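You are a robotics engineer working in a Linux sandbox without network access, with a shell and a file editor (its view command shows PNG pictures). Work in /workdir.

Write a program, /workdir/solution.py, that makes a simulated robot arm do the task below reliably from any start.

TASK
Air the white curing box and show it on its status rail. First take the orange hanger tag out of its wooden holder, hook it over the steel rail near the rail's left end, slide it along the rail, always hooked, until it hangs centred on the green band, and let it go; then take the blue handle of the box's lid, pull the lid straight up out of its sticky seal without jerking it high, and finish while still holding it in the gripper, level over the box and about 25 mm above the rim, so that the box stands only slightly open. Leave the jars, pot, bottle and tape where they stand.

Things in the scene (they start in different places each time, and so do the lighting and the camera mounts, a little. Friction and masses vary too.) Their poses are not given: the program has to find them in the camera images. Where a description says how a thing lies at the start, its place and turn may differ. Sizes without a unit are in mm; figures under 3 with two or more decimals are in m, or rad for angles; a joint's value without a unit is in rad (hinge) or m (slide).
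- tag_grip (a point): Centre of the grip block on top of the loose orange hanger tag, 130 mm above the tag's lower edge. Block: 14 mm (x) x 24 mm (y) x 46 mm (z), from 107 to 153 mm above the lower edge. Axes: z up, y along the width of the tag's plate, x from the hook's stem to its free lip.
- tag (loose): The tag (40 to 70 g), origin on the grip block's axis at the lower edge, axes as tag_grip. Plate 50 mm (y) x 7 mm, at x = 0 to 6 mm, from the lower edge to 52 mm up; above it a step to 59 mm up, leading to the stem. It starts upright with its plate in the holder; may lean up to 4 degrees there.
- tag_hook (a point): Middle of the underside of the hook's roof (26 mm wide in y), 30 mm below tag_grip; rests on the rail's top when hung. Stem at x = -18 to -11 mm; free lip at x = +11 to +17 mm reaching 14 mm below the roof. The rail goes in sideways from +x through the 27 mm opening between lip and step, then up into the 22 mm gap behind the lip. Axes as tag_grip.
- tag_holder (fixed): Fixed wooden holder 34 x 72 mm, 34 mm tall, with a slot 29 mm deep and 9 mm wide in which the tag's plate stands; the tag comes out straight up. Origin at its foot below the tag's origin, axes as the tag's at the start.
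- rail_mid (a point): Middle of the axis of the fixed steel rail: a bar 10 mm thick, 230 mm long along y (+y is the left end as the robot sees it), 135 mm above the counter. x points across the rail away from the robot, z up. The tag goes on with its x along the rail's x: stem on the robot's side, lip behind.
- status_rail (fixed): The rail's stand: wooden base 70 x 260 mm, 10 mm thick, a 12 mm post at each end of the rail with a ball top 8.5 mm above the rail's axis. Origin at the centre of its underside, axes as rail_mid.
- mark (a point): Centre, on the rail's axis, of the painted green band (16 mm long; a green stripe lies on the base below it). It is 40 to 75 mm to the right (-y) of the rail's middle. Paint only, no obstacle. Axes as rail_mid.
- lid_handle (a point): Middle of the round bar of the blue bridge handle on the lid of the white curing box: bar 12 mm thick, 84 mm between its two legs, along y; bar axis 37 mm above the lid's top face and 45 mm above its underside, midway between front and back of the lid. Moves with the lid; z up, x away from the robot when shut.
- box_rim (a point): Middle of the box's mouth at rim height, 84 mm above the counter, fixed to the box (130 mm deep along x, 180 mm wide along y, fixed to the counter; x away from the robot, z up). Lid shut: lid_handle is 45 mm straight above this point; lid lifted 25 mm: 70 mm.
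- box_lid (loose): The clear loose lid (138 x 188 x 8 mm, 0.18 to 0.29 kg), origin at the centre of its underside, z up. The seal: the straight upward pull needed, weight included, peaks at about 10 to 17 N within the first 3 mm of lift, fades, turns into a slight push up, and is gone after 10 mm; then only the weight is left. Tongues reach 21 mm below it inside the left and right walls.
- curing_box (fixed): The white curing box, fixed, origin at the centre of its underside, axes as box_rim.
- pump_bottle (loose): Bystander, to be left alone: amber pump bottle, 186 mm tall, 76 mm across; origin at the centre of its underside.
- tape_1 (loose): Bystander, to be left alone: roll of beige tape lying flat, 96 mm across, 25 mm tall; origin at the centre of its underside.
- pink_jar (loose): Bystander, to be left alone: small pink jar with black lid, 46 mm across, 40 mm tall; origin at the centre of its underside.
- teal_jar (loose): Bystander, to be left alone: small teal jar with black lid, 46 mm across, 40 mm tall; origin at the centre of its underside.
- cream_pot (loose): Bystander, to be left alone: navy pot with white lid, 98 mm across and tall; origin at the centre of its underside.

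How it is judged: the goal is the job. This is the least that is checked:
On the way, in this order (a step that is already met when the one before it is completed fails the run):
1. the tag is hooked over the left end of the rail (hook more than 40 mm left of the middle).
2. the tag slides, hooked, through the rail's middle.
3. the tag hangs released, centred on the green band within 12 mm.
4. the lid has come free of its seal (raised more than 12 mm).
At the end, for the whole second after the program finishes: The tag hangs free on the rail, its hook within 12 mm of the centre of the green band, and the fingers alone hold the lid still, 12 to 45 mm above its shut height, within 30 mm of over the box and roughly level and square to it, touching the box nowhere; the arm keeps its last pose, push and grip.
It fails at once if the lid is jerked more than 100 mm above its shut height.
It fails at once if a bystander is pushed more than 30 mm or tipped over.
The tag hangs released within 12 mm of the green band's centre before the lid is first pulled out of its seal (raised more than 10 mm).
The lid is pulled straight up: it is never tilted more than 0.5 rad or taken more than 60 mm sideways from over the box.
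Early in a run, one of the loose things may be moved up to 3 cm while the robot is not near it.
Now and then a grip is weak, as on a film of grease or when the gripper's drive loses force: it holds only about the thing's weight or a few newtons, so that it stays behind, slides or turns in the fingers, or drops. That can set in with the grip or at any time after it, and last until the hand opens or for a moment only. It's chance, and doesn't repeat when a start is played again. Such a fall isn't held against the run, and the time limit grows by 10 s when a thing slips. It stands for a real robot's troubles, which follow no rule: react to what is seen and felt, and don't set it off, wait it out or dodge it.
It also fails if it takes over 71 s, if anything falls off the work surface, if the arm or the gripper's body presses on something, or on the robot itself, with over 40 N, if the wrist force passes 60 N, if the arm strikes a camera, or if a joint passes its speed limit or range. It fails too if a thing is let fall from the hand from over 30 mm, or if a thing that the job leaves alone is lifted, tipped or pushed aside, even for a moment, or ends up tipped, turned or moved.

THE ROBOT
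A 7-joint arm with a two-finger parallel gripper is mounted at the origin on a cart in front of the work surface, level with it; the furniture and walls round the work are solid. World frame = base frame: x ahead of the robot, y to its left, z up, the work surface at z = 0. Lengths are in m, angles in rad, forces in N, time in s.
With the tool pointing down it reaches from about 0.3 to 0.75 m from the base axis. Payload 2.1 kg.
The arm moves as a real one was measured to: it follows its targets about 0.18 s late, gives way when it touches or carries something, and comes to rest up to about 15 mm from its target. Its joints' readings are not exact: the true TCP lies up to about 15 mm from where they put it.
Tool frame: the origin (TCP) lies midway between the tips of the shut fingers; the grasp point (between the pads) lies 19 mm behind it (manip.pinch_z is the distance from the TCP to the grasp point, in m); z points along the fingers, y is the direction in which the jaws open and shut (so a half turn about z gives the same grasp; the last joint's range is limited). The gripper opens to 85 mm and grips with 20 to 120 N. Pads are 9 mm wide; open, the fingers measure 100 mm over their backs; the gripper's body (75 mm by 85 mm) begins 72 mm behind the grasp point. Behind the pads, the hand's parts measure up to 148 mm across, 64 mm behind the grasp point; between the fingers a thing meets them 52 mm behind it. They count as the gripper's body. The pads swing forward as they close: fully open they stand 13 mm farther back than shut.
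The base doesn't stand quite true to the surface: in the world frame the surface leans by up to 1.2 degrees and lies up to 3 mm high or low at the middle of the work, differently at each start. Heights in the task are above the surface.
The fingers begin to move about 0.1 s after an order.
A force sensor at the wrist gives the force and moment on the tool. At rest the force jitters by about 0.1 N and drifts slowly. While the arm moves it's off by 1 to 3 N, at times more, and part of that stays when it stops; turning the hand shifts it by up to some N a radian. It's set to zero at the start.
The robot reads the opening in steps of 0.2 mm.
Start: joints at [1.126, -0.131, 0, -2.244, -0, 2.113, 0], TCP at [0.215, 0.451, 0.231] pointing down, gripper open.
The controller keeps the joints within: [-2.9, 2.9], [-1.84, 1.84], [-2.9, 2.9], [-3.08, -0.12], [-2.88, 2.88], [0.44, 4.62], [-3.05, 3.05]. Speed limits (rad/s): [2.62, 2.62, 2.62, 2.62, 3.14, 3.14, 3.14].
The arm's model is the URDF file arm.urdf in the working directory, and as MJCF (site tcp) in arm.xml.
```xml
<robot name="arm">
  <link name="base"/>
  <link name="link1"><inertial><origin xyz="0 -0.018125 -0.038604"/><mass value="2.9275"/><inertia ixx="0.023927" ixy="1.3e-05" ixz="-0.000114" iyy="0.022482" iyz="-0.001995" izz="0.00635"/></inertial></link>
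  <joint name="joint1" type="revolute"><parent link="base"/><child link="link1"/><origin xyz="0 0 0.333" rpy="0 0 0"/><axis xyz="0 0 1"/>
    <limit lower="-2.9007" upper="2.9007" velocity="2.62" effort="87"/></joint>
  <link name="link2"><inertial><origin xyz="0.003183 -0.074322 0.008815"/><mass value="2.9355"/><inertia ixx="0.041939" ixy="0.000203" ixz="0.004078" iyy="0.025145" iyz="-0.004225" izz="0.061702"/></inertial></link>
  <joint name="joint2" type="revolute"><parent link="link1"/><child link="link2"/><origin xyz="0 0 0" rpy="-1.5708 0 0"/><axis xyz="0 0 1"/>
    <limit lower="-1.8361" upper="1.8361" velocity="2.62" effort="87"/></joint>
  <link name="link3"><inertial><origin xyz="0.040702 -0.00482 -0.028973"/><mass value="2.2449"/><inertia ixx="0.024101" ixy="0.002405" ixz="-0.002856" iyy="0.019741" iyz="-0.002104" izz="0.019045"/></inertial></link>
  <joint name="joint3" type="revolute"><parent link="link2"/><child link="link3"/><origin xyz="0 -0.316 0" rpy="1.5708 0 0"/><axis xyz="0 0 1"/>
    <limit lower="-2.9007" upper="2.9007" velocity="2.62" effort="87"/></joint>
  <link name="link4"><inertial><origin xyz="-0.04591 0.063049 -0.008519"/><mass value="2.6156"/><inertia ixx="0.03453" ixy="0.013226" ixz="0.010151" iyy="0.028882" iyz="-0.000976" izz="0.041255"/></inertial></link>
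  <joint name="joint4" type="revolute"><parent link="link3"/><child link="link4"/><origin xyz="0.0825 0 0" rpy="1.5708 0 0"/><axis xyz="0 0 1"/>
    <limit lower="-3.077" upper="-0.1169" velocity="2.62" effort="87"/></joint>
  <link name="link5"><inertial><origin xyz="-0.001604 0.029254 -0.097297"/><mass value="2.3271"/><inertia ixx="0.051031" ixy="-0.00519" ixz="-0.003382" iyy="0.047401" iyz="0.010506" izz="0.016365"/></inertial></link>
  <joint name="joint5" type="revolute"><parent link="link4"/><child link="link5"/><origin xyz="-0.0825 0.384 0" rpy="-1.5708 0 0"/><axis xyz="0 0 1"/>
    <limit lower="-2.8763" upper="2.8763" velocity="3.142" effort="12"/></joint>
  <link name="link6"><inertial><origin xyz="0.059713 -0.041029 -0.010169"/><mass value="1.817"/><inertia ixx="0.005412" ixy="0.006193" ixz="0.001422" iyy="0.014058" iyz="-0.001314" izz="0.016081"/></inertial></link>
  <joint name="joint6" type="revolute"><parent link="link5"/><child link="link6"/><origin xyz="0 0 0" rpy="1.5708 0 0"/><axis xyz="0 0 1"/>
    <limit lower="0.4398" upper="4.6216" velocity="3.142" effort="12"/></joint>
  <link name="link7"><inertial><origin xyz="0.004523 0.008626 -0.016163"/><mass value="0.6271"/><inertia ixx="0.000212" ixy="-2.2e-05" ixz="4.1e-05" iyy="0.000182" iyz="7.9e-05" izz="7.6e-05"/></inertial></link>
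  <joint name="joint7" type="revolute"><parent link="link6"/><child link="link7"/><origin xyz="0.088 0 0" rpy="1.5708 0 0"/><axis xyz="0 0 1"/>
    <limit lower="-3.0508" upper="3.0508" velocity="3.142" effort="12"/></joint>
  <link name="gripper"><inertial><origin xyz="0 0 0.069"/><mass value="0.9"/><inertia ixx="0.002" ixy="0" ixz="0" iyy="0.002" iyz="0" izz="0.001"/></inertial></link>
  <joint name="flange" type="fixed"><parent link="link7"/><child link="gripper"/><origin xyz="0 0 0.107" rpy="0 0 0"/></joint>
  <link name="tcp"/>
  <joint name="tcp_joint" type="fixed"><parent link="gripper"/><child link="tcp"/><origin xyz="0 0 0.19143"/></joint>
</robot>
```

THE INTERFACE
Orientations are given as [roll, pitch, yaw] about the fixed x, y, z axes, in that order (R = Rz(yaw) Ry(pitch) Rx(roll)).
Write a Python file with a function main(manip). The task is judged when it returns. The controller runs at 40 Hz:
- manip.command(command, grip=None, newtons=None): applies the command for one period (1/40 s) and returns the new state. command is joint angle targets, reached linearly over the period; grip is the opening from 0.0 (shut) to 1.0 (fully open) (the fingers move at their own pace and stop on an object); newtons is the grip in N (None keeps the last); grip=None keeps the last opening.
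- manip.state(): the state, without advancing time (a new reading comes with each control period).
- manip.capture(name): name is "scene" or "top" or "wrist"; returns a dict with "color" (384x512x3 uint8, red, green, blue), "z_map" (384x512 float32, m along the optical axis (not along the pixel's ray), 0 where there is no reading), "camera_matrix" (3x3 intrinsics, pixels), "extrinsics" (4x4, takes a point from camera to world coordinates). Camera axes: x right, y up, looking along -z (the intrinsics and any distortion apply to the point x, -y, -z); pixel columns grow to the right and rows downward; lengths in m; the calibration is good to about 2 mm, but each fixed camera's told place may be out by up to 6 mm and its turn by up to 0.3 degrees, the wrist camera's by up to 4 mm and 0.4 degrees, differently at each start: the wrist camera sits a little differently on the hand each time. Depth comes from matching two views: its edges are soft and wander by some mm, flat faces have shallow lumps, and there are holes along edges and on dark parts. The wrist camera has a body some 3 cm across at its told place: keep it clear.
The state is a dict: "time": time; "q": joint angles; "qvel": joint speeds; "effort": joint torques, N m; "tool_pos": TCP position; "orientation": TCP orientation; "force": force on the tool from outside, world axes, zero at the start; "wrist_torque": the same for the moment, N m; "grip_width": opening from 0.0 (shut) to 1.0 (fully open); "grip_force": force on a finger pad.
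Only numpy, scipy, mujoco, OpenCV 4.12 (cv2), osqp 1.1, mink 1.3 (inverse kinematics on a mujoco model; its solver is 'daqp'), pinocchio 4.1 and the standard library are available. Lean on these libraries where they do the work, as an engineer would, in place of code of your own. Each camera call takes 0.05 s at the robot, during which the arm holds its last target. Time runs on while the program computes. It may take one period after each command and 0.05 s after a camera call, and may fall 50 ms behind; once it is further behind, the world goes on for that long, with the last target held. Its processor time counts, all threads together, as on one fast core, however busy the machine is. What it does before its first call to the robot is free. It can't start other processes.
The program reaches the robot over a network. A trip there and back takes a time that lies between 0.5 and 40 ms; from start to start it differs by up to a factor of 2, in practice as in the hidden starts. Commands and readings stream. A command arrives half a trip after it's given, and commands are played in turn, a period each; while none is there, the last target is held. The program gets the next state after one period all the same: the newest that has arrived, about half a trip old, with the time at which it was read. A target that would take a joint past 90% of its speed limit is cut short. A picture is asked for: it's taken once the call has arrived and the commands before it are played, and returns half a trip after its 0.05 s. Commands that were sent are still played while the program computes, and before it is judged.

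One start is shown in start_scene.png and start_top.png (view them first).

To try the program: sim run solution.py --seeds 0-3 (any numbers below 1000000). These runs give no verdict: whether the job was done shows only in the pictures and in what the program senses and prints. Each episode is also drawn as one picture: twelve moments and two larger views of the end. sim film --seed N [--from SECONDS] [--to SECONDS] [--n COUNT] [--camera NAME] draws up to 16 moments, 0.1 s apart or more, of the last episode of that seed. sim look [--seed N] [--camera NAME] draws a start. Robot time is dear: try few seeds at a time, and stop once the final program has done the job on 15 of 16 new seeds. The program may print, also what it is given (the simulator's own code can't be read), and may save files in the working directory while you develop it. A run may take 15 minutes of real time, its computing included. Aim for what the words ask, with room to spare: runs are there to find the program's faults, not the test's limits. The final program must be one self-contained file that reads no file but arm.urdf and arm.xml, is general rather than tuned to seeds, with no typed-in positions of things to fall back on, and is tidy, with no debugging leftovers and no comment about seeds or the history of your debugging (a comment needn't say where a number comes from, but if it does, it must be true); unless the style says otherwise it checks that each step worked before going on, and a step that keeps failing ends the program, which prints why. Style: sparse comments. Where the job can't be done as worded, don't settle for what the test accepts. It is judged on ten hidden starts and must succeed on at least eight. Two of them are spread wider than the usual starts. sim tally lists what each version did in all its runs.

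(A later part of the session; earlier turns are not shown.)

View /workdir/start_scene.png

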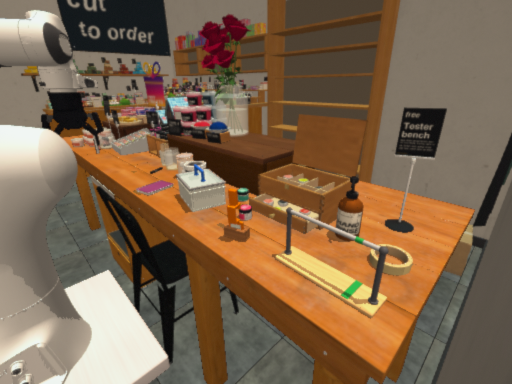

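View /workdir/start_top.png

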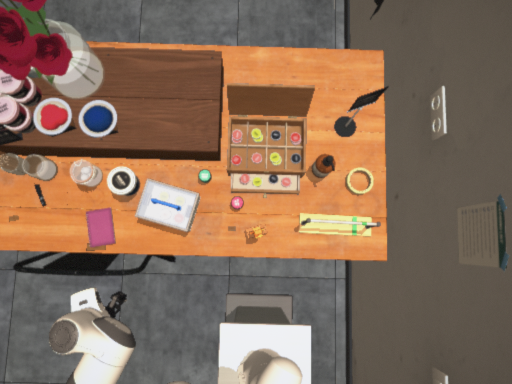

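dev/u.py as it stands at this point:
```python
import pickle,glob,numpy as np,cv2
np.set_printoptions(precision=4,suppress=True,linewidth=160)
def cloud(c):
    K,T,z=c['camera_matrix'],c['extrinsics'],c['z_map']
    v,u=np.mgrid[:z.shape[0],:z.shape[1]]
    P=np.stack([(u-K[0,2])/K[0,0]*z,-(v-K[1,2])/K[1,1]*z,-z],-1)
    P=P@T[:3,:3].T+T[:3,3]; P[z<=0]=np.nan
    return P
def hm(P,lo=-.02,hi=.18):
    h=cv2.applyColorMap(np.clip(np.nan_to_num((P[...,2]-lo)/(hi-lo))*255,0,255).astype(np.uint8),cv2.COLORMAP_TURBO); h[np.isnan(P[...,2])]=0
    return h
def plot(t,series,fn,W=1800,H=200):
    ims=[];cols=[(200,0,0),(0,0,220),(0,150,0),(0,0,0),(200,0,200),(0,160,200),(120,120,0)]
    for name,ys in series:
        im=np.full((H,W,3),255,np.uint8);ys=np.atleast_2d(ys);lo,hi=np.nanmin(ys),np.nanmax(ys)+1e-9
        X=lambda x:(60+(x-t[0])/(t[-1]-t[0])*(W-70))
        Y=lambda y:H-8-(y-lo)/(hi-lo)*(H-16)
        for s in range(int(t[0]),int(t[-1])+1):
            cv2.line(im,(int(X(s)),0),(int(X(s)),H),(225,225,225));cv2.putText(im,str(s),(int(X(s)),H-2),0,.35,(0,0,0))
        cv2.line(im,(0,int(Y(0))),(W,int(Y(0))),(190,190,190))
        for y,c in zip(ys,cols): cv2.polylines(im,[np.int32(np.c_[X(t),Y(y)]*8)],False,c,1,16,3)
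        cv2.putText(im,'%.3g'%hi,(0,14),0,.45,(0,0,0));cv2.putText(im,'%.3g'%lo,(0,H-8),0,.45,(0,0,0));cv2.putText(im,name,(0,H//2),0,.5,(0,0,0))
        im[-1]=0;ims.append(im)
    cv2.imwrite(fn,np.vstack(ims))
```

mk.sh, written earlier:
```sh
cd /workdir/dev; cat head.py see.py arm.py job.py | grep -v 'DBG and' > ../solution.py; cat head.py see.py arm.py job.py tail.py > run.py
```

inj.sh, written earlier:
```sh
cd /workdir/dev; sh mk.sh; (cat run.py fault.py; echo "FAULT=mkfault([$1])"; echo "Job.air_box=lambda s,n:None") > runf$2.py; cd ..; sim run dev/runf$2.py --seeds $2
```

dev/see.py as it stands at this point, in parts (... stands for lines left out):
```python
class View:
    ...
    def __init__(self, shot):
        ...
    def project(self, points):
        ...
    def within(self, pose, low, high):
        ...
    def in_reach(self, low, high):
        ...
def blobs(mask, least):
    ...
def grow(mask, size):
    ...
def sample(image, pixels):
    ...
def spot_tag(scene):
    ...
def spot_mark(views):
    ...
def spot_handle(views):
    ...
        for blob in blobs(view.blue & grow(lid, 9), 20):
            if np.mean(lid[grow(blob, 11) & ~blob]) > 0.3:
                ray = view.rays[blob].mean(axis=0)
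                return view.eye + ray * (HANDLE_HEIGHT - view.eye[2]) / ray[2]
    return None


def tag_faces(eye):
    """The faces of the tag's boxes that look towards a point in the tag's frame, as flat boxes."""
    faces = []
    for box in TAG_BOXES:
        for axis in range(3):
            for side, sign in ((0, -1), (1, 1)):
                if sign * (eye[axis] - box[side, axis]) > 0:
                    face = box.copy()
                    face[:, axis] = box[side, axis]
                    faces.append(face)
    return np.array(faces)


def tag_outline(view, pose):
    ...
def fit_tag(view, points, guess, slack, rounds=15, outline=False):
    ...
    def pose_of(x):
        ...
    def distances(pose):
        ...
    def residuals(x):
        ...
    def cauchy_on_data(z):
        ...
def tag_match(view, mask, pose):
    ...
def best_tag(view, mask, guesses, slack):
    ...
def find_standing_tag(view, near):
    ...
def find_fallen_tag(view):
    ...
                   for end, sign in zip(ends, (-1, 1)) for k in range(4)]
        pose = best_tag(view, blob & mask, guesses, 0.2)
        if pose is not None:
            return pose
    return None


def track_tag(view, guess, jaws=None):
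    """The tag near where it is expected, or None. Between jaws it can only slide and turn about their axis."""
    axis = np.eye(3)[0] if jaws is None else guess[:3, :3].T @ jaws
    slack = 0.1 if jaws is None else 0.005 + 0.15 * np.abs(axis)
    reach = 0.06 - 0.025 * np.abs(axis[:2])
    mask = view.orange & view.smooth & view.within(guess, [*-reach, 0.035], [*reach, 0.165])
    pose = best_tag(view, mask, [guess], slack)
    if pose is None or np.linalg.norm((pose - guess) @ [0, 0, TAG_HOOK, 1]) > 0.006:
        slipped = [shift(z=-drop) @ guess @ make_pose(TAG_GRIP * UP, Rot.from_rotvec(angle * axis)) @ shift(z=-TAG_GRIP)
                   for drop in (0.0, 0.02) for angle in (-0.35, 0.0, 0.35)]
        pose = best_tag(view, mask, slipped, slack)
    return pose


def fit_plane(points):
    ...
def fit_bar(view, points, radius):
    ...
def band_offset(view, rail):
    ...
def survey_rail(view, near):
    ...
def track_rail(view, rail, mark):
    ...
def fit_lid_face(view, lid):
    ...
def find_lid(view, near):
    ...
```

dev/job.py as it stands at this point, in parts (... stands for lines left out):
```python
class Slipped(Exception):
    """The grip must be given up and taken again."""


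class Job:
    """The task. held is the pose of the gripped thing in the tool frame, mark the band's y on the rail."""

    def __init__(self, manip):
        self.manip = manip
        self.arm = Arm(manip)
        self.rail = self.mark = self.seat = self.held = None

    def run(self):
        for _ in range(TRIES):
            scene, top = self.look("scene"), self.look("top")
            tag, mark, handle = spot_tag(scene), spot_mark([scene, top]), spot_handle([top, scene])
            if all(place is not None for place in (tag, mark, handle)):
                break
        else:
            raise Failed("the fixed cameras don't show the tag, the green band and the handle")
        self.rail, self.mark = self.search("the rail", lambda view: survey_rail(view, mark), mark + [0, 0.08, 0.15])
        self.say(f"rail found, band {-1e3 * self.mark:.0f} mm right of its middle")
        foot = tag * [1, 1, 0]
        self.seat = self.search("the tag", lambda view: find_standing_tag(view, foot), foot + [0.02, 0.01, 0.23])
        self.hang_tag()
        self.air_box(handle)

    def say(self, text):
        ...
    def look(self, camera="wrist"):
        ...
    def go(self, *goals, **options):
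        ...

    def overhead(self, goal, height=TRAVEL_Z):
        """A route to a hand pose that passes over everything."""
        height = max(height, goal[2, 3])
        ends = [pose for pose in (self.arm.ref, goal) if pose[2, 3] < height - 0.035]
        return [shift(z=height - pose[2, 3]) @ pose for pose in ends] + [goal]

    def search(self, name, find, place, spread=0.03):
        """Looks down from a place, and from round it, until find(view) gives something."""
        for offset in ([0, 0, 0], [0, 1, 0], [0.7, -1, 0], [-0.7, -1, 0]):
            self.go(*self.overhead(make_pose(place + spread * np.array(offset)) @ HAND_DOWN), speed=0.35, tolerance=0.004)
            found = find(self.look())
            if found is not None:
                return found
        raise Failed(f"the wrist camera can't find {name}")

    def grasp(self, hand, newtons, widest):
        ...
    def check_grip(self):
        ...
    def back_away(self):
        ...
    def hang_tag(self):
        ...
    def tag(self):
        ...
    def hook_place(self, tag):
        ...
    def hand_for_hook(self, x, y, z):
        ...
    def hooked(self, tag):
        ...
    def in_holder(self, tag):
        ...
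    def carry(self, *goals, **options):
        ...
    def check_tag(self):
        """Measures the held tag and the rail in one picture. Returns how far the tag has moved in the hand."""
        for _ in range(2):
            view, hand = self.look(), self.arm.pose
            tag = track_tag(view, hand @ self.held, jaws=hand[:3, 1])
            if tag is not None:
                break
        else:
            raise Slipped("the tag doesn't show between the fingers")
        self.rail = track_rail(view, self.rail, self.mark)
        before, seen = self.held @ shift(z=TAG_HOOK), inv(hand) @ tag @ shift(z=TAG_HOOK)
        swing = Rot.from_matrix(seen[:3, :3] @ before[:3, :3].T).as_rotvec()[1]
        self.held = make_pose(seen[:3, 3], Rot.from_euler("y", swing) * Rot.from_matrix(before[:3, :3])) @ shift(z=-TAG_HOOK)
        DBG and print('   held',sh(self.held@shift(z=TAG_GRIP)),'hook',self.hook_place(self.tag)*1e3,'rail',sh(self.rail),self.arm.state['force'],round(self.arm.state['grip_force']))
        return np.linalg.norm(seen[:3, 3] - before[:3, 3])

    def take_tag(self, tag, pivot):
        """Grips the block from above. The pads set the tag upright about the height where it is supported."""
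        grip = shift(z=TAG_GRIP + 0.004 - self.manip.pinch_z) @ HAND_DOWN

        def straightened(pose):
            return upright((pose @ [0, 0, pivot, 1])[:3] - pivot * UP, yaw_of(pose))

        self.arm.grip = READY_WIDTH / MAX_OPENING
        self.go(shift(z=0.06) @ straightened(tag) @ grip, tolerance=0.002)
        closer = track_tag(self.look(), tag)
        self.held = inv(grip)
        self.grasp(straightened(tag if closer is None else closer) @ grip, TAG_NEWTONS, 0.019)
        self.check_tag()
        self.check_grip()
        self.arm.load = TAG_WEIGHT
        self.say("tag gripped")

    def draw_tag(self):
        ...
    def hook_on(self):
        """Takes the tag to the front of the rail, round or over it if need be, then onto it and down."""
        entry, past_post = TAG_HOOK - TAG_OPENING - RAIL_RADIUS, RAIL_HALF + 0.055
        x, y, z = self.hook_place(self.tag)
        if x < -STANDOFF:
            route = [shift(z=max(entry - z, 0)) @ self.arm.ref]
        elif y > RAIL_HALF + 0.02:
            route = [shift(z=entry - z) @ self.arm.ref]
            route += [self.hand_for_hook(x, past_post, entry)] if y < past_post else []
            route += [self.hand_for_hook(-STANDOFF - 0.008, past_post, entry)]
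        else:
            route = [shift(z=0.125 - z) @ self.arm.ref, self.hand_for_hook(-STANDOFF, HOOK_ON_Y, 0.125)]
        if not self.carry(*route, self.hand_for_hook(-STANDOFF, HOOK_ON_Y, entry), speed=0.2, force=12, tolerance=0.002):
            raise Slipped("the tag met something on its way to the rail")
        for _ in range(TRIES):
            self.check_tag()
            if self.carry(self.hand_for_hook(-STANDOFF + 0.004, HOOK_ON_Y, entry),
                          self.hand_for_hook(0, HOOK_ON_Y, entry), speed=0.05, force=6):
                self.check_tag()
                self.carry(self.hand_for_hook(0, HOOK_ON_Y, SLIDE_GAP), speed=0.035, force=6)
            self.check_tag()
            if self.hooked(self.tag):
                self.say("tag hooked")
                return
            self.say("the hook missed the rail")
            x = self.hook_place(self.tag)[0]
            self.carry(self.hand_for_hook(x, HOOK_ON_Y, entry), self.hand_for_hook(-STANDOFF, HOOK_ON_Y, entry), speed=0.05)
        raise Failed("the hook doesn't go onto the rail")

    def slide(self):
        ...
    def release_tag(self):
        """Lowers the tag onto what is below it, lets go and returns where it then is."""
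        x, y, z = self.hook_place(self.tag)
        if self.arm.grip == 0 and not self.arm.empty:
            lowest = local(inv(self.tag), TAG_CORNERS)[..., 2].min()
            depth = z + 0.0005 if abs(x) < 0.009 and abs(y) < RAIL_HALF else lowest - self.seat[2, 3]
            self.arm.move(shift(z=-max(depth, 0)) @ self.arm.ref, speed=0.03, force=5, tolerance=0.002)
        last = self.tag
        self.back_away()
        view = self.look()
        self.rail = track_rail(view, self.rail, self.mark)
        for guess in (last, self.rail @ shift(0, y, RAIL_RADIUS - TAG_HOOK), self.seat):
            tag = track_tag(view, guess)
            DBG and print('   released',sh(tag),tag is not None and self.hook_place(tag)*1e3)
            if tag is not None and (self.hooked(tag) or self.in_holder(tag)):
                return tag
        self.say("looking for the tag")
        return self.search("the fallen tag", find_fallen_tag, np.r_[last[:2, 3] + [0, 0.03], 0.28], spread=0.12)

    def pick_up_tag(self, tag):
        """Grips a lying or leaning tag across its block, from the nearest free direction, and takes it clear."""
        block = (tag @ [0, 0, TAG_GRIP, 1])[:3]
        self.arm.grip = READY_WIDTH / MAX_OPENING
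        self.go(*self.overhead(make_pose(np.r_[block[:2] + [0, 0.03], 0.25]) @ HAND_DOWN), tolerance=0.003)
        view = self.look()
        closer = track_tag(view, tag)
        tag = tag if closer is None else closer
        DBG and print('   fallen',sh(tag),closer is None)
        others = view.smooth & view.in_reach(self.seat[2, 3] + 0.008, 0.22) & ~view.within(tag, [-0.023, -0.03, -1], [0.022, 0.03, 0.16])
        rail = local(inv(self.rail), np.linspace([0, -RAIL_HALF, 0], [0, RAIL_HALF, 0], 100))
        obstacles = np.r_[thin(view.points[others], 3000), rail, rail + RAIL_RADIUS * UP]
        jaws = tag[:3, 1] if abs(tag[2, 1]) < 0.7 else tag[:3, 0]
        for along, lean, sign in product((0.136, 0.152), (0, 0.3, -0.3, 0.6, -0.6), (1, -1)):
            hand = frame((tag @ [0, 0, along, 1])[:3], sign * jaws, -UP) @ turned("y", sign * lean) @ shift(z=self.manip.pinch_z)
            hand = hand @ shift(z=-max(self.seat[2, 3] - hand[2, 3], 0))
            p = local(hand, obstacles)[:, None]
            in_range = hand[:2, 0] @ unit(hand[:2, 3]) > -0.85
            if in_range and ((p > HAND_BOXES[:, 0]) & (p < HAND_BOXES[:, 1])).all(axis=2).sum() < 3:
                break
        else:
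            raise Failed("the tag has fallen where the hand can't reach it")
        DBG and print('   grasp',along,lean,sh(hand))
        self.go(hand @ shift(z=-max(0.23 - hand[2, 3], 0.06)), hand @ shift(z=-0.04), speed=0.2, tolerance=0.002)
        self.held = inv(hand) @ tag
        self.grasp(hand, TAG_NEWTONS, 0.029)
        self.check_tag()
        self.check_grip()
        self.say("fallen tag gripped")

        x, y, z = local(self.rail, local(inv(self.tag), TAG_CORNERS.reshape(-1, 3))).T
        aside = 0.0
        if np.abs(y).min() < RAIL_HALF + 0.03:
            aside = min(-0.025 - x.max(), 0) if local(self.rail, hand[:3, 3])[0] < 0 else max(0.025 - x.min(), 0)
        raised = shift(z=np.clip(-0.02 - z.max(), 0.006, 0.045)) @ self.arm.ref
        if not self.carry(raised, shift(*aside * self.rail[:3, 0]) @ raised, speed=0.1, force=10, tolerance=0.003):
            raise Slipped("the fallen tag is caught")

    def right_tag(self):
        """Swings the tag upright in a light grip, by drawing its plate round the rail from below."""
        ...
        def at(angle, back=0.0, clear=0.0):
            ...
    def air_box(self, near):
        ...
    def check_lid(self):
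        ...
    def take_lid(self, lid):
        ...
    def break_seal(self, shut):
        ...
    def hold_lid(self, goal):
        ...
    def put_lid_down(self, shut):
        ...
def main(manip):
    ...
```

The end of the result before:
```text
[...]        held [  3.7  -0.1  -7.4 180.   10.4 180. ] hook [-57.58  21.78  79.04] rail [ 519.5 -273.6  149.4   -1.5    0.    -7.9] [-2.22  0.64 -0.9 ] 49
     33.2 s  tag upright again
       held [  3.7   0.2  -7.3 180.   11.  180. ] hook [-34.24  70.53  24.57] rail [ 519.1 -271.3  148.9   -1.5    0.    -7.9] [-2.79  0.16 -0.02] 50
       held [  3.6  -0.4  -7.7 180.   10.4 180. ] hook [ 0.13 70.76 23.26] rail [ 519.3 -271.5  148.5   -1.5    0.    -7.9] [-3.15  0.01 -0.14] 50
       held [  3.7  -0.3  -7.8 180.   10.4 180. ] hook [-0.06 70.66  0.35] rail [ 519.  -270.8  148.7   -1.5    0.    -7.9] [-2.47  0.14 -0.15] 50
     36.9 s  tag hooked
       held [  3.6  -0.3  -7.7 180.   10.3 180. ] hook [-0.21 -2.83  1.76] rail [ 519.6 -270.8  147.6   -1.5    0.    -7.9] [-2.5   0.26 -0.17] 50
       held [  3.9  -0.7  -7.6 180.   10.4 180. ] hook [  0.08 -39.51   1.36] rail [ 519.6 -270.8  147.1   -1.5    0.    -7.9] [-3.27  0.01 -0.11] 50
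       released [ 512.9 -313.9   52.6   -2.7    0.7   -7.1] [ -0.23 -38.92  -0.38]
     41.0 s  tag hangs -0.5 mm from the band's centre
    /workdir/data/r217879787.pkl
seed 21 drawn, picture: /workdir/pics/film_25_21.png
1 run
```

```bash
cd /workdir; sim film --seed 20 --from 9.6 --to 25 --n 12;  sim film --seed 21 --from 23 --to 37 --n 16
```

View /workdir/pics/film_24_20.png

```text
picture: /workdir/pics/part_1_20.png
picture: /workdir/pics/part_2_21.png
```

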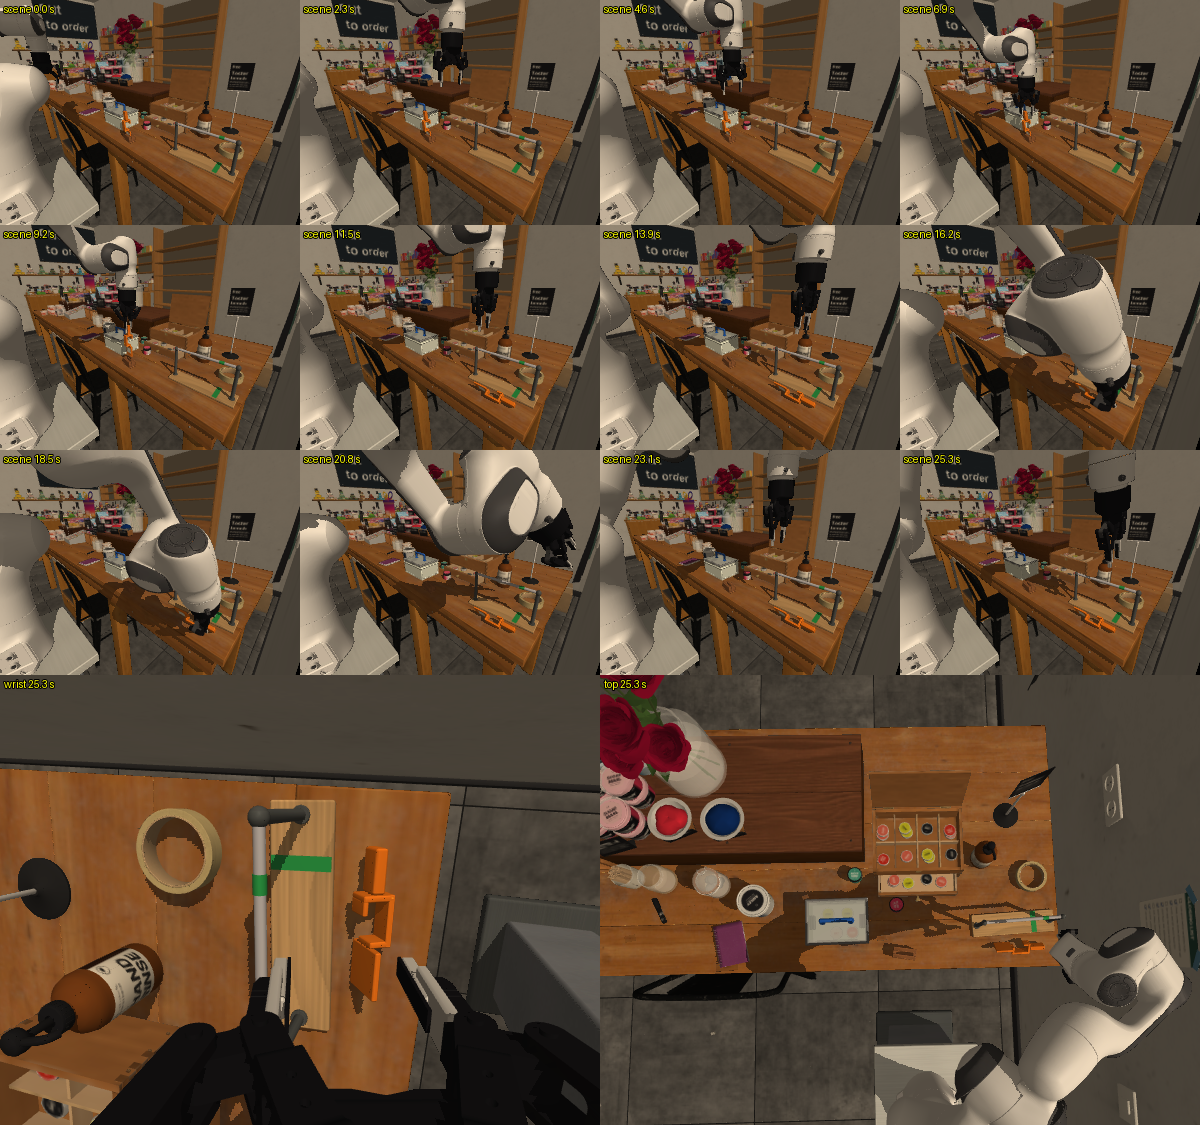

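```bash
cd /workdir/dev; python3 - <<'E'
from u import *
for f in sorted(glob.glob('../data/g*.pkl')):
    D=pickle.load(open(f,'rb'));P=cloud(D['top']).reshape(-1,3)
    k=(P[:,1]<-.45)&(P[:,0]>.2)&(P[:,0]<.7)
    print([ (z,np.median(P[k&(abs(P[:,2]-z)<.03),1]).round(3)) for z in(-.3,.0,.3,.5)])
import mujoco
m=mujoco.MjModel.from_xml_path('../arm.xml');d=mujoco.MjData(m)
for f in sorted(glob.glob('../data/r*.pkl')):
    caps,log=pickle.load(open(f,'rb'));Q=np.array([l[2]['q'] for l in log]);y=[]
    for q in Q[::4]:d.qpos[:]=q;mujoco.mj_kinematics(m,d);y.append([d.xpos[5,1],d.site_xpos[0,1]])
    print(f[-13:],np.min(y,0),abs(Q[:,[2,4]]).max(0),Q[:,6].min(),Q[:,6].max())
E
```

View /workdir/pics/part_2_21.png

```text
[(-0.3, np.float64(-0.495)), (0.0, np.float64(-0.496)), (0.3, np.float64(-0.498)), (0.5, np.float64(-0.496))]
[(-0.3, np.float64(-0.494)), (0.0, np.float64(-0.502)), (0.3, np.float64(-0.506)), (0.5, np.float64(-0.507))]
[(-0.3, np.float64(-0.503)), (0.0, np.float64(-0.505)), (0.3, np.float64(-0.505)), (0.5, np.float64(-0.504))]
[(-0.3, np.float64(-0.498)), (0.0, np.float64(-0.5)), (0.3, np.float64(-0.502)), (0.5, np.float64(-0.504))]
[(-0.3, np.float64(-0.495)), (0.0, np.float64(-0.503)), (0.3, np.float64(-0.507)), (0.5, np.float64(-0.509))]
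[(-0.3, np.float64(-0.493)), (0.0, np.float64(-0.495)), (0.3, np.float64(-0.495)), (0.5, np.float64(-0.492))]
216720058.pkl [-0.2249 -0.2644] [0.0054 0.0309] -2.0355627435691983 3.461883916352905e-06
216722816.pkl [-0.2396 -0.2753] [0.0029 0.0467] -1.9878998725921924 3.941749671556263e-06
216874165.pkl [-0.2437 -0.2866] [0.0026 0.029 ] -2.146171000868518 2.2696735192471128e-06
216887623.pkl [-0.2512 -0.3054] [0.0065 0.0306] -2.1699273076807555 2.7616094098264667e-06
216946386.pkl [-0.2484 -0.3097] [0.0069 0.058 ] -2.2520561265505097 3.047203790283305e-06
216960345.pkl [-0.2712 -0.3309] [0.0067 0.0516] -2.140811603436526 3.1992444230587224e-06
217269351.pkl [-0.27   -0.3242] [0.0032 0.0468] -2.0051076841343005 4.253428247588599e-06
217271685.pkl [-0.2924 -0.348 ] [0.0028 0.0379] -2.1908013471936223 2.111203388011163e-06
217310904.pkl [-0.3055 -0.3628] [0.0046 0.1005] -2.168556510233343 1.8492594619133794e-06
217317326.pkl [-0.233  -0.2773] [0.0015 0.0328] -2.1292797363176237 2.803142794263954e-06
217383528.pkl [-0.2716 -0.3232] [0.0031 0.0354] -1.9835138158571737 3.2821019005157427e-06
217398404.pkl [-0.2673 -0.3156] [0.0018 0.0379] -1.965881247881226 2.8691695955193493e-06
217415075.pkl [-0.3073 -0.3568] [0.003  0.0331] -2.116312577376635 5.5465975096457175e-06
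217416075.pkl [-0.2381 -0.2892] [0.0025 0.0578] -1.9500540703942597 2.278801901851488e-06
217879787.pkl [-0.3355 -0.3972] [0.0469 0.0924] -2.282141452021175 2.9700835908441956
```

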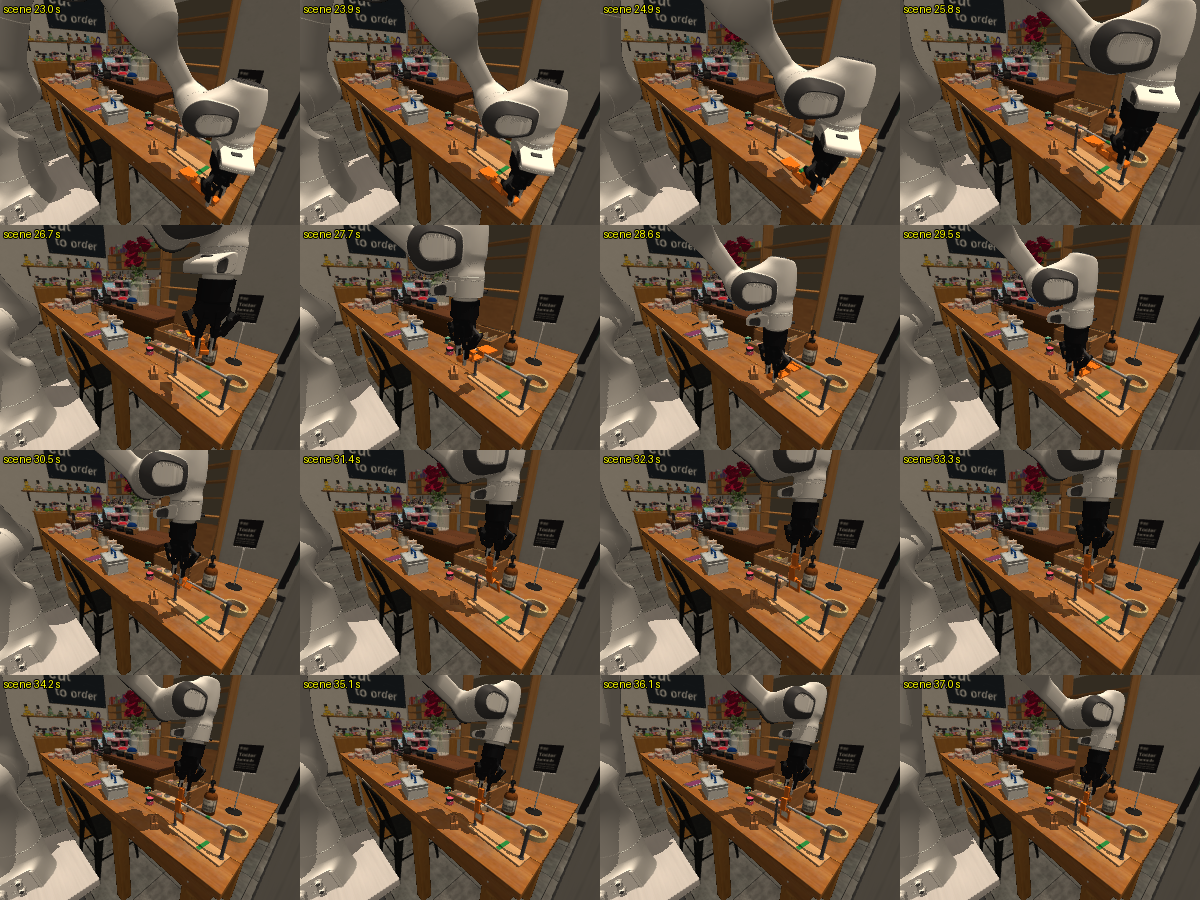

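```bash
cd /workdir/dev; python3 - <<'E'
def rep(s,a,b):
    assert s.count(a)==1,(s.count(a),a);return s.replace(a,b)
s=open('arm.py').read()
s=rep(s,'''    def step(''','''    def wrist_for(self, pose):
        """Where the wrist's centre would be with the hand at a pose."""
        q = self.history[-1].copy()
        q[0] = np.arctan2(pose[1, 3], pose[0, 3])
        q[6] = np.clip((q[0] - np.arctan2(pose[1, 0], pose[0, 0]) + np.pi) % (2 * np.pi) - np.pi, -2.9, 2.9)
        self.solve(pose, q, rounds=8)
        return self.config.data.body("link6").xpos.copy()

    def step(''')
open('arm.py','w').write(s)

s=open('see.py').read()
s=rep(s,'def tag_faces','''def spot_wall(top, place):
    """The y at which tall things begin to the right of a place."""
    y = top.points[top.within(make_pose(place), [-0.2, -1, 0.1], [0.1, -0.03, 0.5]), 1]
    return np.percentile(y, 75) if len(y) > 200 else -np.inf


def tag_faces''')
s=rep(s,"def track_tag(view, guess, jaws=None):","def track_tag(view, guess, floor, jaws=None):")
s=rep(s,'''[*reach, 0.165])
''','''[*reach, 0.165])
    mask &= view.points[..., 2] > floor + 0.005
''')
open('see.py','w').write(s)

s=open('job.py').read()
s=rep(s,"self.rail = self.mark = self.seat = self.held = None","self.rail = self.mark = self.seat = self.wall = self.lean = self.held = None")
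s=rep(s,'''    """The task. held is the pose of the gripped thing in the tool frame, mark the band's y on the rail."""
''','''    """The task.

    rail: pose of rail_mid. mark: the band's y on it. seat: the tag's pose in its holder.
    wall: y of the wall on the right. lean: tilt of the hand away from it while it holds the tag.
    held: pose of the gripped thing in the tool frame.
    """
''')
s=rep(s,'''        self.rail, self.mark = self.search(''','''        self.wall = spot_wall(top, mark)
        self.lean = np.clip((self.wall + CAMERA_ROOM - mark[1]) / CAMERA_HEIGHT, 0, 0.3)
        DBG and print('   wall',self.wall,mark,self.lean)
        self.rail, self.mark = self.search(''')
s=rep(s,'''            self.go(*self.overhead(make_pose(place + spread * np.array(offset)) @ HAND_DOWN), speed=0.35, tolerance=0.004)
''','''            x, y, z = place + spread * np.array(offset)
            hand = shift(x, max(y, self.wall + CAMERA_ROOM + 0.02), z) @ HAND_DOWN
            self.go(*self.overhead(hand), speed=0.35, tolerance=0.004)
''')
s=rep(s,"track_tag(view, hand @ self.held, jaws","track_tag(view, hand @ self.held, self.seat[2, 3], jaws")
s=rep(s,"track_tag(self.look(), tag)","track_tag(self.look(), tag, self.seat[2, 3])")
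s=rep(s,"track_tag(view, guess)","track_tag(view, guess, self.seat[2, 3])")
s=rep(s,"grip = shift(z=TAG_GRIP + 0.004 - self.manip.pinch_z) @ HAND_DOWN",'grip = shift(z=TAG_GRIP + 0.004) @ turned("x", -self.lean) @ shift(z=-self.manip.pinch_z) @ HAND_DOWN')
s=rep(s,"entry), speed=0.2, force=12","entry), speed=0.16, force=12")
a=s.index("    def pick_up_tag");b=s.index("        x, y, z = local(self.rail, local(inv(self.tag)")
s=s[:a]+'''    def plan_pick_up(self, view, tag):
        """A hand pose and opening that fit round the block of a lying or leaning tag."""
        floor = self.seat[2, 3]
        itself = view.within(tag, [-0.023, -0.03, -0.01], [0.022, 0.03, 0.16])
        others = view.points[view.smooth & view.in_reach(floor + 0.012, 0.22) & ~itself]
        rail = local(inv(self.rail), np.linspace([0, -RAIL_HALF, 0], [0, RAIL_HALF, 0], 100))
        obstacles = np.r_[thin(others, 3000), rail, rail + RAIL_RADIUS * UP]
        jaws, opening = (tag[:3, 1], 0.04) if abs(tag[2, 1]) < 0.7 else (tag[:3, 0], 0.03)
        lowest = floor + abs(jaws[2]) * (opening / 2 + 0.006)
        for along, lean, sign in product((0.136, 0.152), (0, 0.3, -0.3, 0.6, -0.6), (1, -1)):
            hand = frame((tag @ [0, 0, along, 1])[:3], sign * jaws, -UP) @ turned("y", sign * lean)
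            hand = hand @ shift(z=min(self.manip.pinch_z, (lowest - hand[2, 3]) / hand[2, 2]))
            p = local(hand, obstacles)[:, None]
            if hand[:2, 0] @ unit(hand[:2, 3]) < -0.9 or ((p > HAND_BOXES[:, 0]) & (p < HAND_BOXES[:, 1])).all(2).sum() > 2:
                continue
            poses = (hand, hand @ shift(z=-0.04), shift(z=0.18) @ hand @ shift(z=-0.04))
            widest = min(local(inv(hand), HAND_BOXES[-1] * [1, 0, 0] - 0.3 * UP)[:, 1])
            if widest > self.wall + 0.02 and all(self.arm.wrist_for(pose)[1] > self.wall + WRIST_ROOM for pose in poses):
                DBG and print('   grasp',along,lean,sh(hand),self.arm.wrist_for(hand))
                return hand, opening
        raise Failed("the tag has fallen where the hand can't reach it")

    def pick_up_tag(self, tag):
        """Grips a fallen tag across its block and takes it clear of the counter and the rail."""
        self.search("the fallen tag", lambda view: view, np.r_[(tag @ [0, 0, TAG_HOOK, 1])[:2], 0.24])
        view = self.look()
        closer = track_tag(view, tag, self.seat[2, 3])
        tag = tag if closer is None else closer
        DBG and print('   fallen',sh(tag),closer is None)
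        hand, opening = self.plan_pick_up(view, tag)
        self.arm.grip = opening / MAX_OPENING
        self.go(*self.overhead(hand @ shift(z=-0.04), 0.23), speed=0.2, tolerance=0.002)
        self.held = inv(hand) @ tag
        self.grasp(hand, TAG_NEWTONS, 0.029)
        self.check_grip()
        self.say("fallen tag gripped")

'''+s[b:]
s=rep(s,'''            raise Slipped("the fallen tag is caught")
''','''            raise Slipped("the fallen tag is caught")
        self.check_tag()
        self.check_grip()
''')
s=rep(s,'''            x, y, z = place + spread * np.array(offset)
            hand = shift(x, max(y, self.wall + CAMERA_ROOM + 0.02), z) @ HAND_DOWN
            self.go(*self.overhead(hand), speed=0.35, tolerance=0.004)
            found = find(self.look())
''','''            found = find(self.look_from(*place + spread * np.array(offset)))
''')
s=rep(s,'''    def search(''','''    def look_from(self, x, y, z):
        hand = shift(x, max(y, self.wall + CAMERA_ROOM + 0.02), z) @ HAND_DOWN
        self.go(*self.overhead(hand), speed=0.35, tolerance=0.004)
        return self.look()

    def search(''')
s=rep(s,'''        self.search("the fallen tag", lambda view: view, np.r_[(tag @ [0, 0, TAG_HOOK, 1])[:2], 0.24])
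        view = self.look()
''','''        view = self.look_from(*(tag @ [0, 0, TAG_HOOK, 1])[:2], 0.24)
''')
s=rep(s,'''            widest = min(local(inv(hand), HAND_BOXES[-1] * [1, 0, 0] - 0.3 * UP)[:, 1])
            if widest > self.wall + 0.02 and all(''','''            camera = hand @ [-CAMERA_ROOM, 0, -CAMERA_HEIGHT, 1]
            if camera[1] > self.wall and all(''')
open('job.py','w').write(s)
s=open('head.py').read()
s=rep(s,"TRIES = 4","CAMERA_HEIGHT, CAMERA_ROOM, WRIST_ROOM = 0.17, 0.135, 0.145\nTRIES = 4")
open('head.py','w').write(s)
E
sh mk.sh; (cat run.py; echo "CAMERA_ROOM0=CAMERA_ROOM
_sw=spot_wall
spot_wall=lambda t,p:p[1]-CAMERA_ROOM+.04") > runl.py
(sh inj.sh 1.7 22 > a.txt &  sleep 2; sh inj.sh 2.9 23 > b.txt & sleep 2;  sh inj.sh 2.2 24 > c.txt & sleep 2; cd ..; sim run dev/runl.py --seeds 25 > dev/d.txt; wait); cat a.txt b.txt c.txt d.txt
```

```text
seed 22: ran (39.96 s, 0.18 s of it while the program computed)
  peaks (forces smoothed over 0.04 s; joint_speed as a share of its limit): {'wrist_N': 6.63, 'joint_speed': 0.6}
  printed:
       wall -0.49658945 [ 0.56 -0.29  0.14] 0.0
      3.2 s  rail found, band 45 mm right of its middle
       match [np.float64(0.94), np.float64(0.79)] 779
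       held [  3.3  -0.9 -13.3 179.5   0.   90. ] hook [-28.16 374.32 -29.68] rail [ 558.7 -254.3  143.8   -1.5    0.     5.9] [ 1.77 -0.63 -0.48] 50
      8.2 s  tag gripped
       held [  3.5  -0.9 -13.4 179.4   0.   90. ] hook [-28.22 373.89 -12.44] rail [ 558.7 -254.3  143.8   -1.5    0.     5.9] [ 1.87 -0.53 -0.6 ] 50
       INJECT 9.875 1.7 [-34.21 282.57  21.3 ]
     10.8 s  the tag has left the fingers
       released None False
       released None False
       released None False
     12.1 s  looking for the tag
       match [np.float64(0.94), np.float64(0.68)] 2414
       fallen [ 379.5 -133.7   22.8   27.2  -88.5  110.8] False
       grasp 0.136 0 [ 480.4 -224.8   10.1  179.3    0.   -42. ] [ 0.4  -0.19  0.31]
     19.8 s  fallen tag gripped
       held [  -8.7   -2.7  -11.8 -180.    89.2 -180. ] hook [-99.95  70.03 -82.86] rail [ 558.8 -254.3  145.8   -1.5    0.     5.9] [ 0.71  3.04 -0.75] 51
       held [   5.7   -0.7   -5.5 -180.    10.2 -180. ] hook [-56.99  25.43  78.84] rail [ 560.  -255.3  143.9   -1.5    0.     5.9] [ 3.1   0.32 -0.72] 49
     30.0 s  tag upright again
       held [   6.1    0.3   -5.1 -180.    11.  -180. ] hook [-35.38  73.22  23.38] rail [ 559.6 -254.1  143.7   -1.5    0.     5.9] [ 2.96  0.26 -0.83] 49
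       held [   6.2   -0.3   -5.9 -180.    10.1 -180. ] hook [-0.86 70.43 23.82] rail [ 560.1 -254.1  143.2   -1.5    0.     5.9] [ 2.78  0.08 -1.03] 49
       held [   6.    -0.3   -5.7 -180.    10.2 -180. ] hook [ 0.09 70.21  0.16] rail [ 559.7 -253.   143.    -1.5    0.     5.9] [ 2.81  0.45 -0.75] 49
     34.0 s  tag hooked
       held [   6.1   -0.4   -5.7 -180.    10.3 -180. ] hook [ 0.26 -9.    2.54] rail [ 560.  -253.4  141.7   -1.5    0.     5.9] [ 2.6   0.34 -1.11] 49
       held [   6.     0.    -5.7 -180.    10.1 -180. ] hook [ -0.28 -46.15   1.65] rail [ 559.9 -253.5  141.1   -1.5    0.     5.9] [ 2.8   0.17 -0.79] 49
       released [ 564.8 -304.5   46.6   -2.4    0.7    7.8] [  0.29 -47.07  -1.06]
     38.5 s  tag hangs -1.9 mm from the band's centre
    /workdir/data/r218236488.pkl
seed 22 drawn, picture: /workdir/pics/film_26_22.png
1 run
seed 23: ran (17.92 s, 0.11 s of it while the program computed)
  peaks (forces smoothed over 0.04 s; joint_speed as a share of its limit): {'wrist_N': 2.13, 'joint_speed': 0.54}
  printed:
       wall -0.49535102 [ 0.57 -0.25  0.14] 0.0
      3.1 s  rail found, band 68 mm right of its middle
       match [np.float64(0.94), np.float64(0.8)] 1101
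       held [  2.6  -0.5 -13.9 179.3   0.   90. ] hook [-79.34 274.01 -31.79] rail [ 565.6 -193.2  150.8   -1.8    0.     5.4] [-3.06  3.56 -0.62] 51
      7.5 s  tag gripped
       held [  2.6  -0.5 -13.8 179.3   0.   90. ] hook [-79.33 273.48 -14.74] rail [ 565.6 -193.2  150.8   -1.8    0.     5.4] [-2.92  3.84 -0.5 ] 51
       held [  2.1  -0.7 -13.7 179.9   0.   90. ] hook [-36.29  72.81  22.2 ] rail [ 565.4 -193.2  151.3   -1.8    0.     5.4] [-1.92  2.69 -0.28] 51
       INJECT 10.3833 2.9 [-30.37  72.89  22.62]
       match [np.float64(0.49)] 2300
       match [np.float64(0.87), np.float64(0.87)] 2300
       held [   5.8    1.1    9.6 -177.7    0.    90. ] hook [ 2.41 77.25  0.4 ] rail [ 565.3 -193.2  151.    -1.8    0.     5.4] [-1.45  2.64  0.46] 49
       held [   6.     1.1    9.6 -178.5    0.    90. ] hook [-0.5  71.68  0.72] rail [ 565.7 -193.2  151.    -1.8    0.     5.4] [-1.71  2.77  0.27] 49
     12.1 s  tag hooked
       held [   5.6    1.1    9.8 -178.6    0.    90. ] hook [ -0.8  -35.31   1.7 ] rail [ 566.1 -191.6  149.8   -1.8    0.     5.4] [-1.71  2.47 -0.69] 49
       held [   5.1    0.9    9.7 -178.5    0.    90. ] hook [  0.58 -68.63   0.83] rail [ 566.1 -191.6  149.8   -1.8    0.     5.4] [-1.59  2.79 -0.38] 49
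       released [ 575.1 -261.6   55.9   -1.    -1.3   14.9] [ -0.2  -69.31  -1.18]
     16.5 s  tag hangs -0.8 mm from the band's centre
    /workdir/data/r218163936.pkl
seed 23 drawn, picture: /workdir/pics/film_27_23.png
1 run
seed 24: ran (28.52 s, 0.61 s of it while the program computed)
  peaks (forces smoothed over 0.04 s; joint_speed as a share of its limit): {'wrist_N': 5.38, 'joint_speed': 0.69}
  printed:
       wall -0.49837404 [ 0.51 -0.32  0.14] 0.0
      3.2 s  rail found, band 46 mm right of its middle
       match [np.float64(0.7), np.float64(0.68)] 940
       match [np.float64(0.71)] 1278
       match [np.float64(0.71), np.float64(0.66)] 1278
       match [np.float64(0.66)] 3711
       match [np.float64(0.66), np.float64(0.66)] 3711
       held [ -4.4   4.5 -13.8 178.1   0.   90. ] hook [ 13.   447.05 -27.06] rail [ 515.9 -300.4  136.1   -0.3    0.     2.2] [ 6.97  1.75 -1.37] 43
      9.4 s  tag gripped
       match [np.float64(0.64)] 3740
       held [ -4.8   4.7 -14.  177.9   0.   90. ] hook [ 13.58 447.16 -13.73] rail [ 515.9 -300.4  136.1   -0.3    0.     2.2] [ 5.03  1.48 -2.92] 42
     10.1 s  the grip is weak
       INJECT 11.6583 2.2 [ 13.05 447.49 -20.19]
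       match [np.float64(0.36)] 1626
       match [np.float64(0.75), np.float64(0.73)] 1626
       released [ 513.   147.5   10.2   -0.5    1.  -174.6] [ 12.69 446.86 -28.42]
       match [np.float64(0.32)] 1407
       match [np.float64(0.88), np.float64(0.88)] 1407
       released [519.4 145.   10.8  -0.4  -3.6   0.5] [ 14.3  446.02 -28.03]
       match [np.float64(0.88), np.float64(0.88)] 1739
       held [  -2.     2.5  -14.5 -178.     0.    90. ] hook [ 27.51 439.93 -27.94] rail [ 515.9 -300.4  136.1   -0.3    0.     2.2] [-1.69 -1.14  1.26] 49
     17.1 s  tag gripped
       held [  -1.2    2.4  -14.5 -179.     0.    90. ] hook [ 27.34 440.05 -11.07] rail [ 515.9 -300.4  136.1   -0.3    0.     2.2] [-0.07 -0.76 -0.61] 49
       held [  -1.3    2.6  -14.3 -178.5    0.    90. ] hook [-35.21  69.83  21.56] rail [ 515.3 -297.7  136.4   -0.3    0.     2.2] [ 0.35 -0.83 -1.14] 49
       held [  -2.4    2.2  -14.1 -178.1    0.    90. ] hook [-0.43 71.06 22.22] rail [ 516.  -297.3  136.1   -0.3    0.     2.2] [ 0.45 -1.05 -0.73] 49
       held [  -1.5    2.4  -14.6 -178.8    0.    90. ] hook [ 0.68 72.97  0.76] rail [ 515.9 -297.3  136.    -0.3    0.     2.2] [ 0.05 -0.53 -0.66] 49
     22.6 s  tag hooked
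       held [  -1.5    2.4  -14.2 -178.5    0.    90. ] hook [  0.2  -10.98   2.28] rail [ 515.6 -297.7  134.7   -0.3    0.     2.2] [-0.16 -0.84 -0.68] 49
       held [  -2.4    2.   -14.1 -177.6    0.    90. ] hook [ -0.44 -46.76   1.35] rail [ 515.7 -297.7  134.    -0.3    0.     2.2] [ 0.32 -1.11 -1.18] 49
       released [ 517.4 -343.4   38.7    0.4    0.3    3.3] [  0.44 -46.59  -0.86]
     27.1 s  tag hangs -0.9 mm from the band's centre
    /workdir/data/r218209196.pkl
seed 24 drawn, picture: /workdir/pics/film_28_24.png
1 run
seed 25: ran (26.09 s, 0.12 s of it while the program computed)
  peaks (forces smoothed over 0.04 s; joint_speed as a share of its limit): {'wrist_N': 13.03, 'joint_speed': 0.61}
  printed:
       wall -0.4170261633396149 [ 0.49 -0.32  0.14] 0.23529411764705868
      3.2 s  rail found, band 59 mm right of its middle
       match [np.float64(0.87), np.float64(0.76)] 1144
       held [   2.     1.8  -13.8 -166.2    0.    90. ] hook [  8.57 209.81 -33.68] rail [ 493.3 -270.8  150.    -1.9   -0.     5.1] [-1.98  1.15  1.23] 49
      7.5 s  tag gripped
       held [   2.1    2.   -13.7 -166.3    0.    90. ] hook [  8.14 208.74 -17.52] rail [ 493.4 -270.8  150.1   -1.9   -0.     5.1] [-0.01  0.16 -0.37] 49
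       held [   2.8    2.3  -11.5 -166.     0.    90. ] hook [-37.52  67.79  21.38] rail [ 494.1 -265.5  149.2   -1.9   -0.     5.1] [-0.05  0.14 -0.47] 55
       held [   3.6    2.2  -11.7 -166.6    0.    90. ] hook [ 0.14 72.73 22.98] rail [ 494.5 -265.   148.4   -1.9   -0.     5.1] [-0.15 -0.16 -0.12] 55
       held [   3.8    2.2  -11.8 -166.6    0.    90. ] hook [ 0.3  71.82  0.88] rail [ 494.3 -264.6  148.2   -1.9   -0.     5.1] [-0.26 -0.29 -0.37] 55
     12.0 s  tag hooked
       held [   2.9    2.1  -11.5 -165.7    0.    90. ] hook [ -0.82 -22.86   2.8 ] rail [ 494.6 -266.   146.6   -1.9   -0.     5.1] [-0.16 -0.05 -0.34] 55
       held [   3.4    2.   -11.7 -166.6    0.    90. ] hook [  0.48 -58.72   1.43] rail [ 494.8 -266.   145.9   -1.9   -0.     5.1] [-0.11 -0.15 -0.73] 55
       released [ 499.9 -326.2   52.9   -0.7    0.2    5.7] [ -0.27 -59.4   -0.73]
     16.4 s  tag hangs -0.6 mm from the band's centre
       lid [532.3 312.9 136.9  -0.3  -0.7  -5.4] held [  -0.1   -0.1  -19.  -179.9    0.2   90. ] [ 0.06 -0.24 -0.94] 59
     21.6 s  handle gripped
     23.2 s  pulled with up to 12.2 N
       lid [531.8 313.3 163.6  -0.6  -1.2  -5.4] held [  0.1  -0.5 -19.  179.8   0.7  90. ] [-0.07 -0.01 -1.82] 59
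     24.8 s  lid held 26.7 mm up, 0.6 degrees off level
    /workdir/data/r218201715.pkl
seed 25 drawn, picture: /workdir/pics/film_29_25.png
1 run
```

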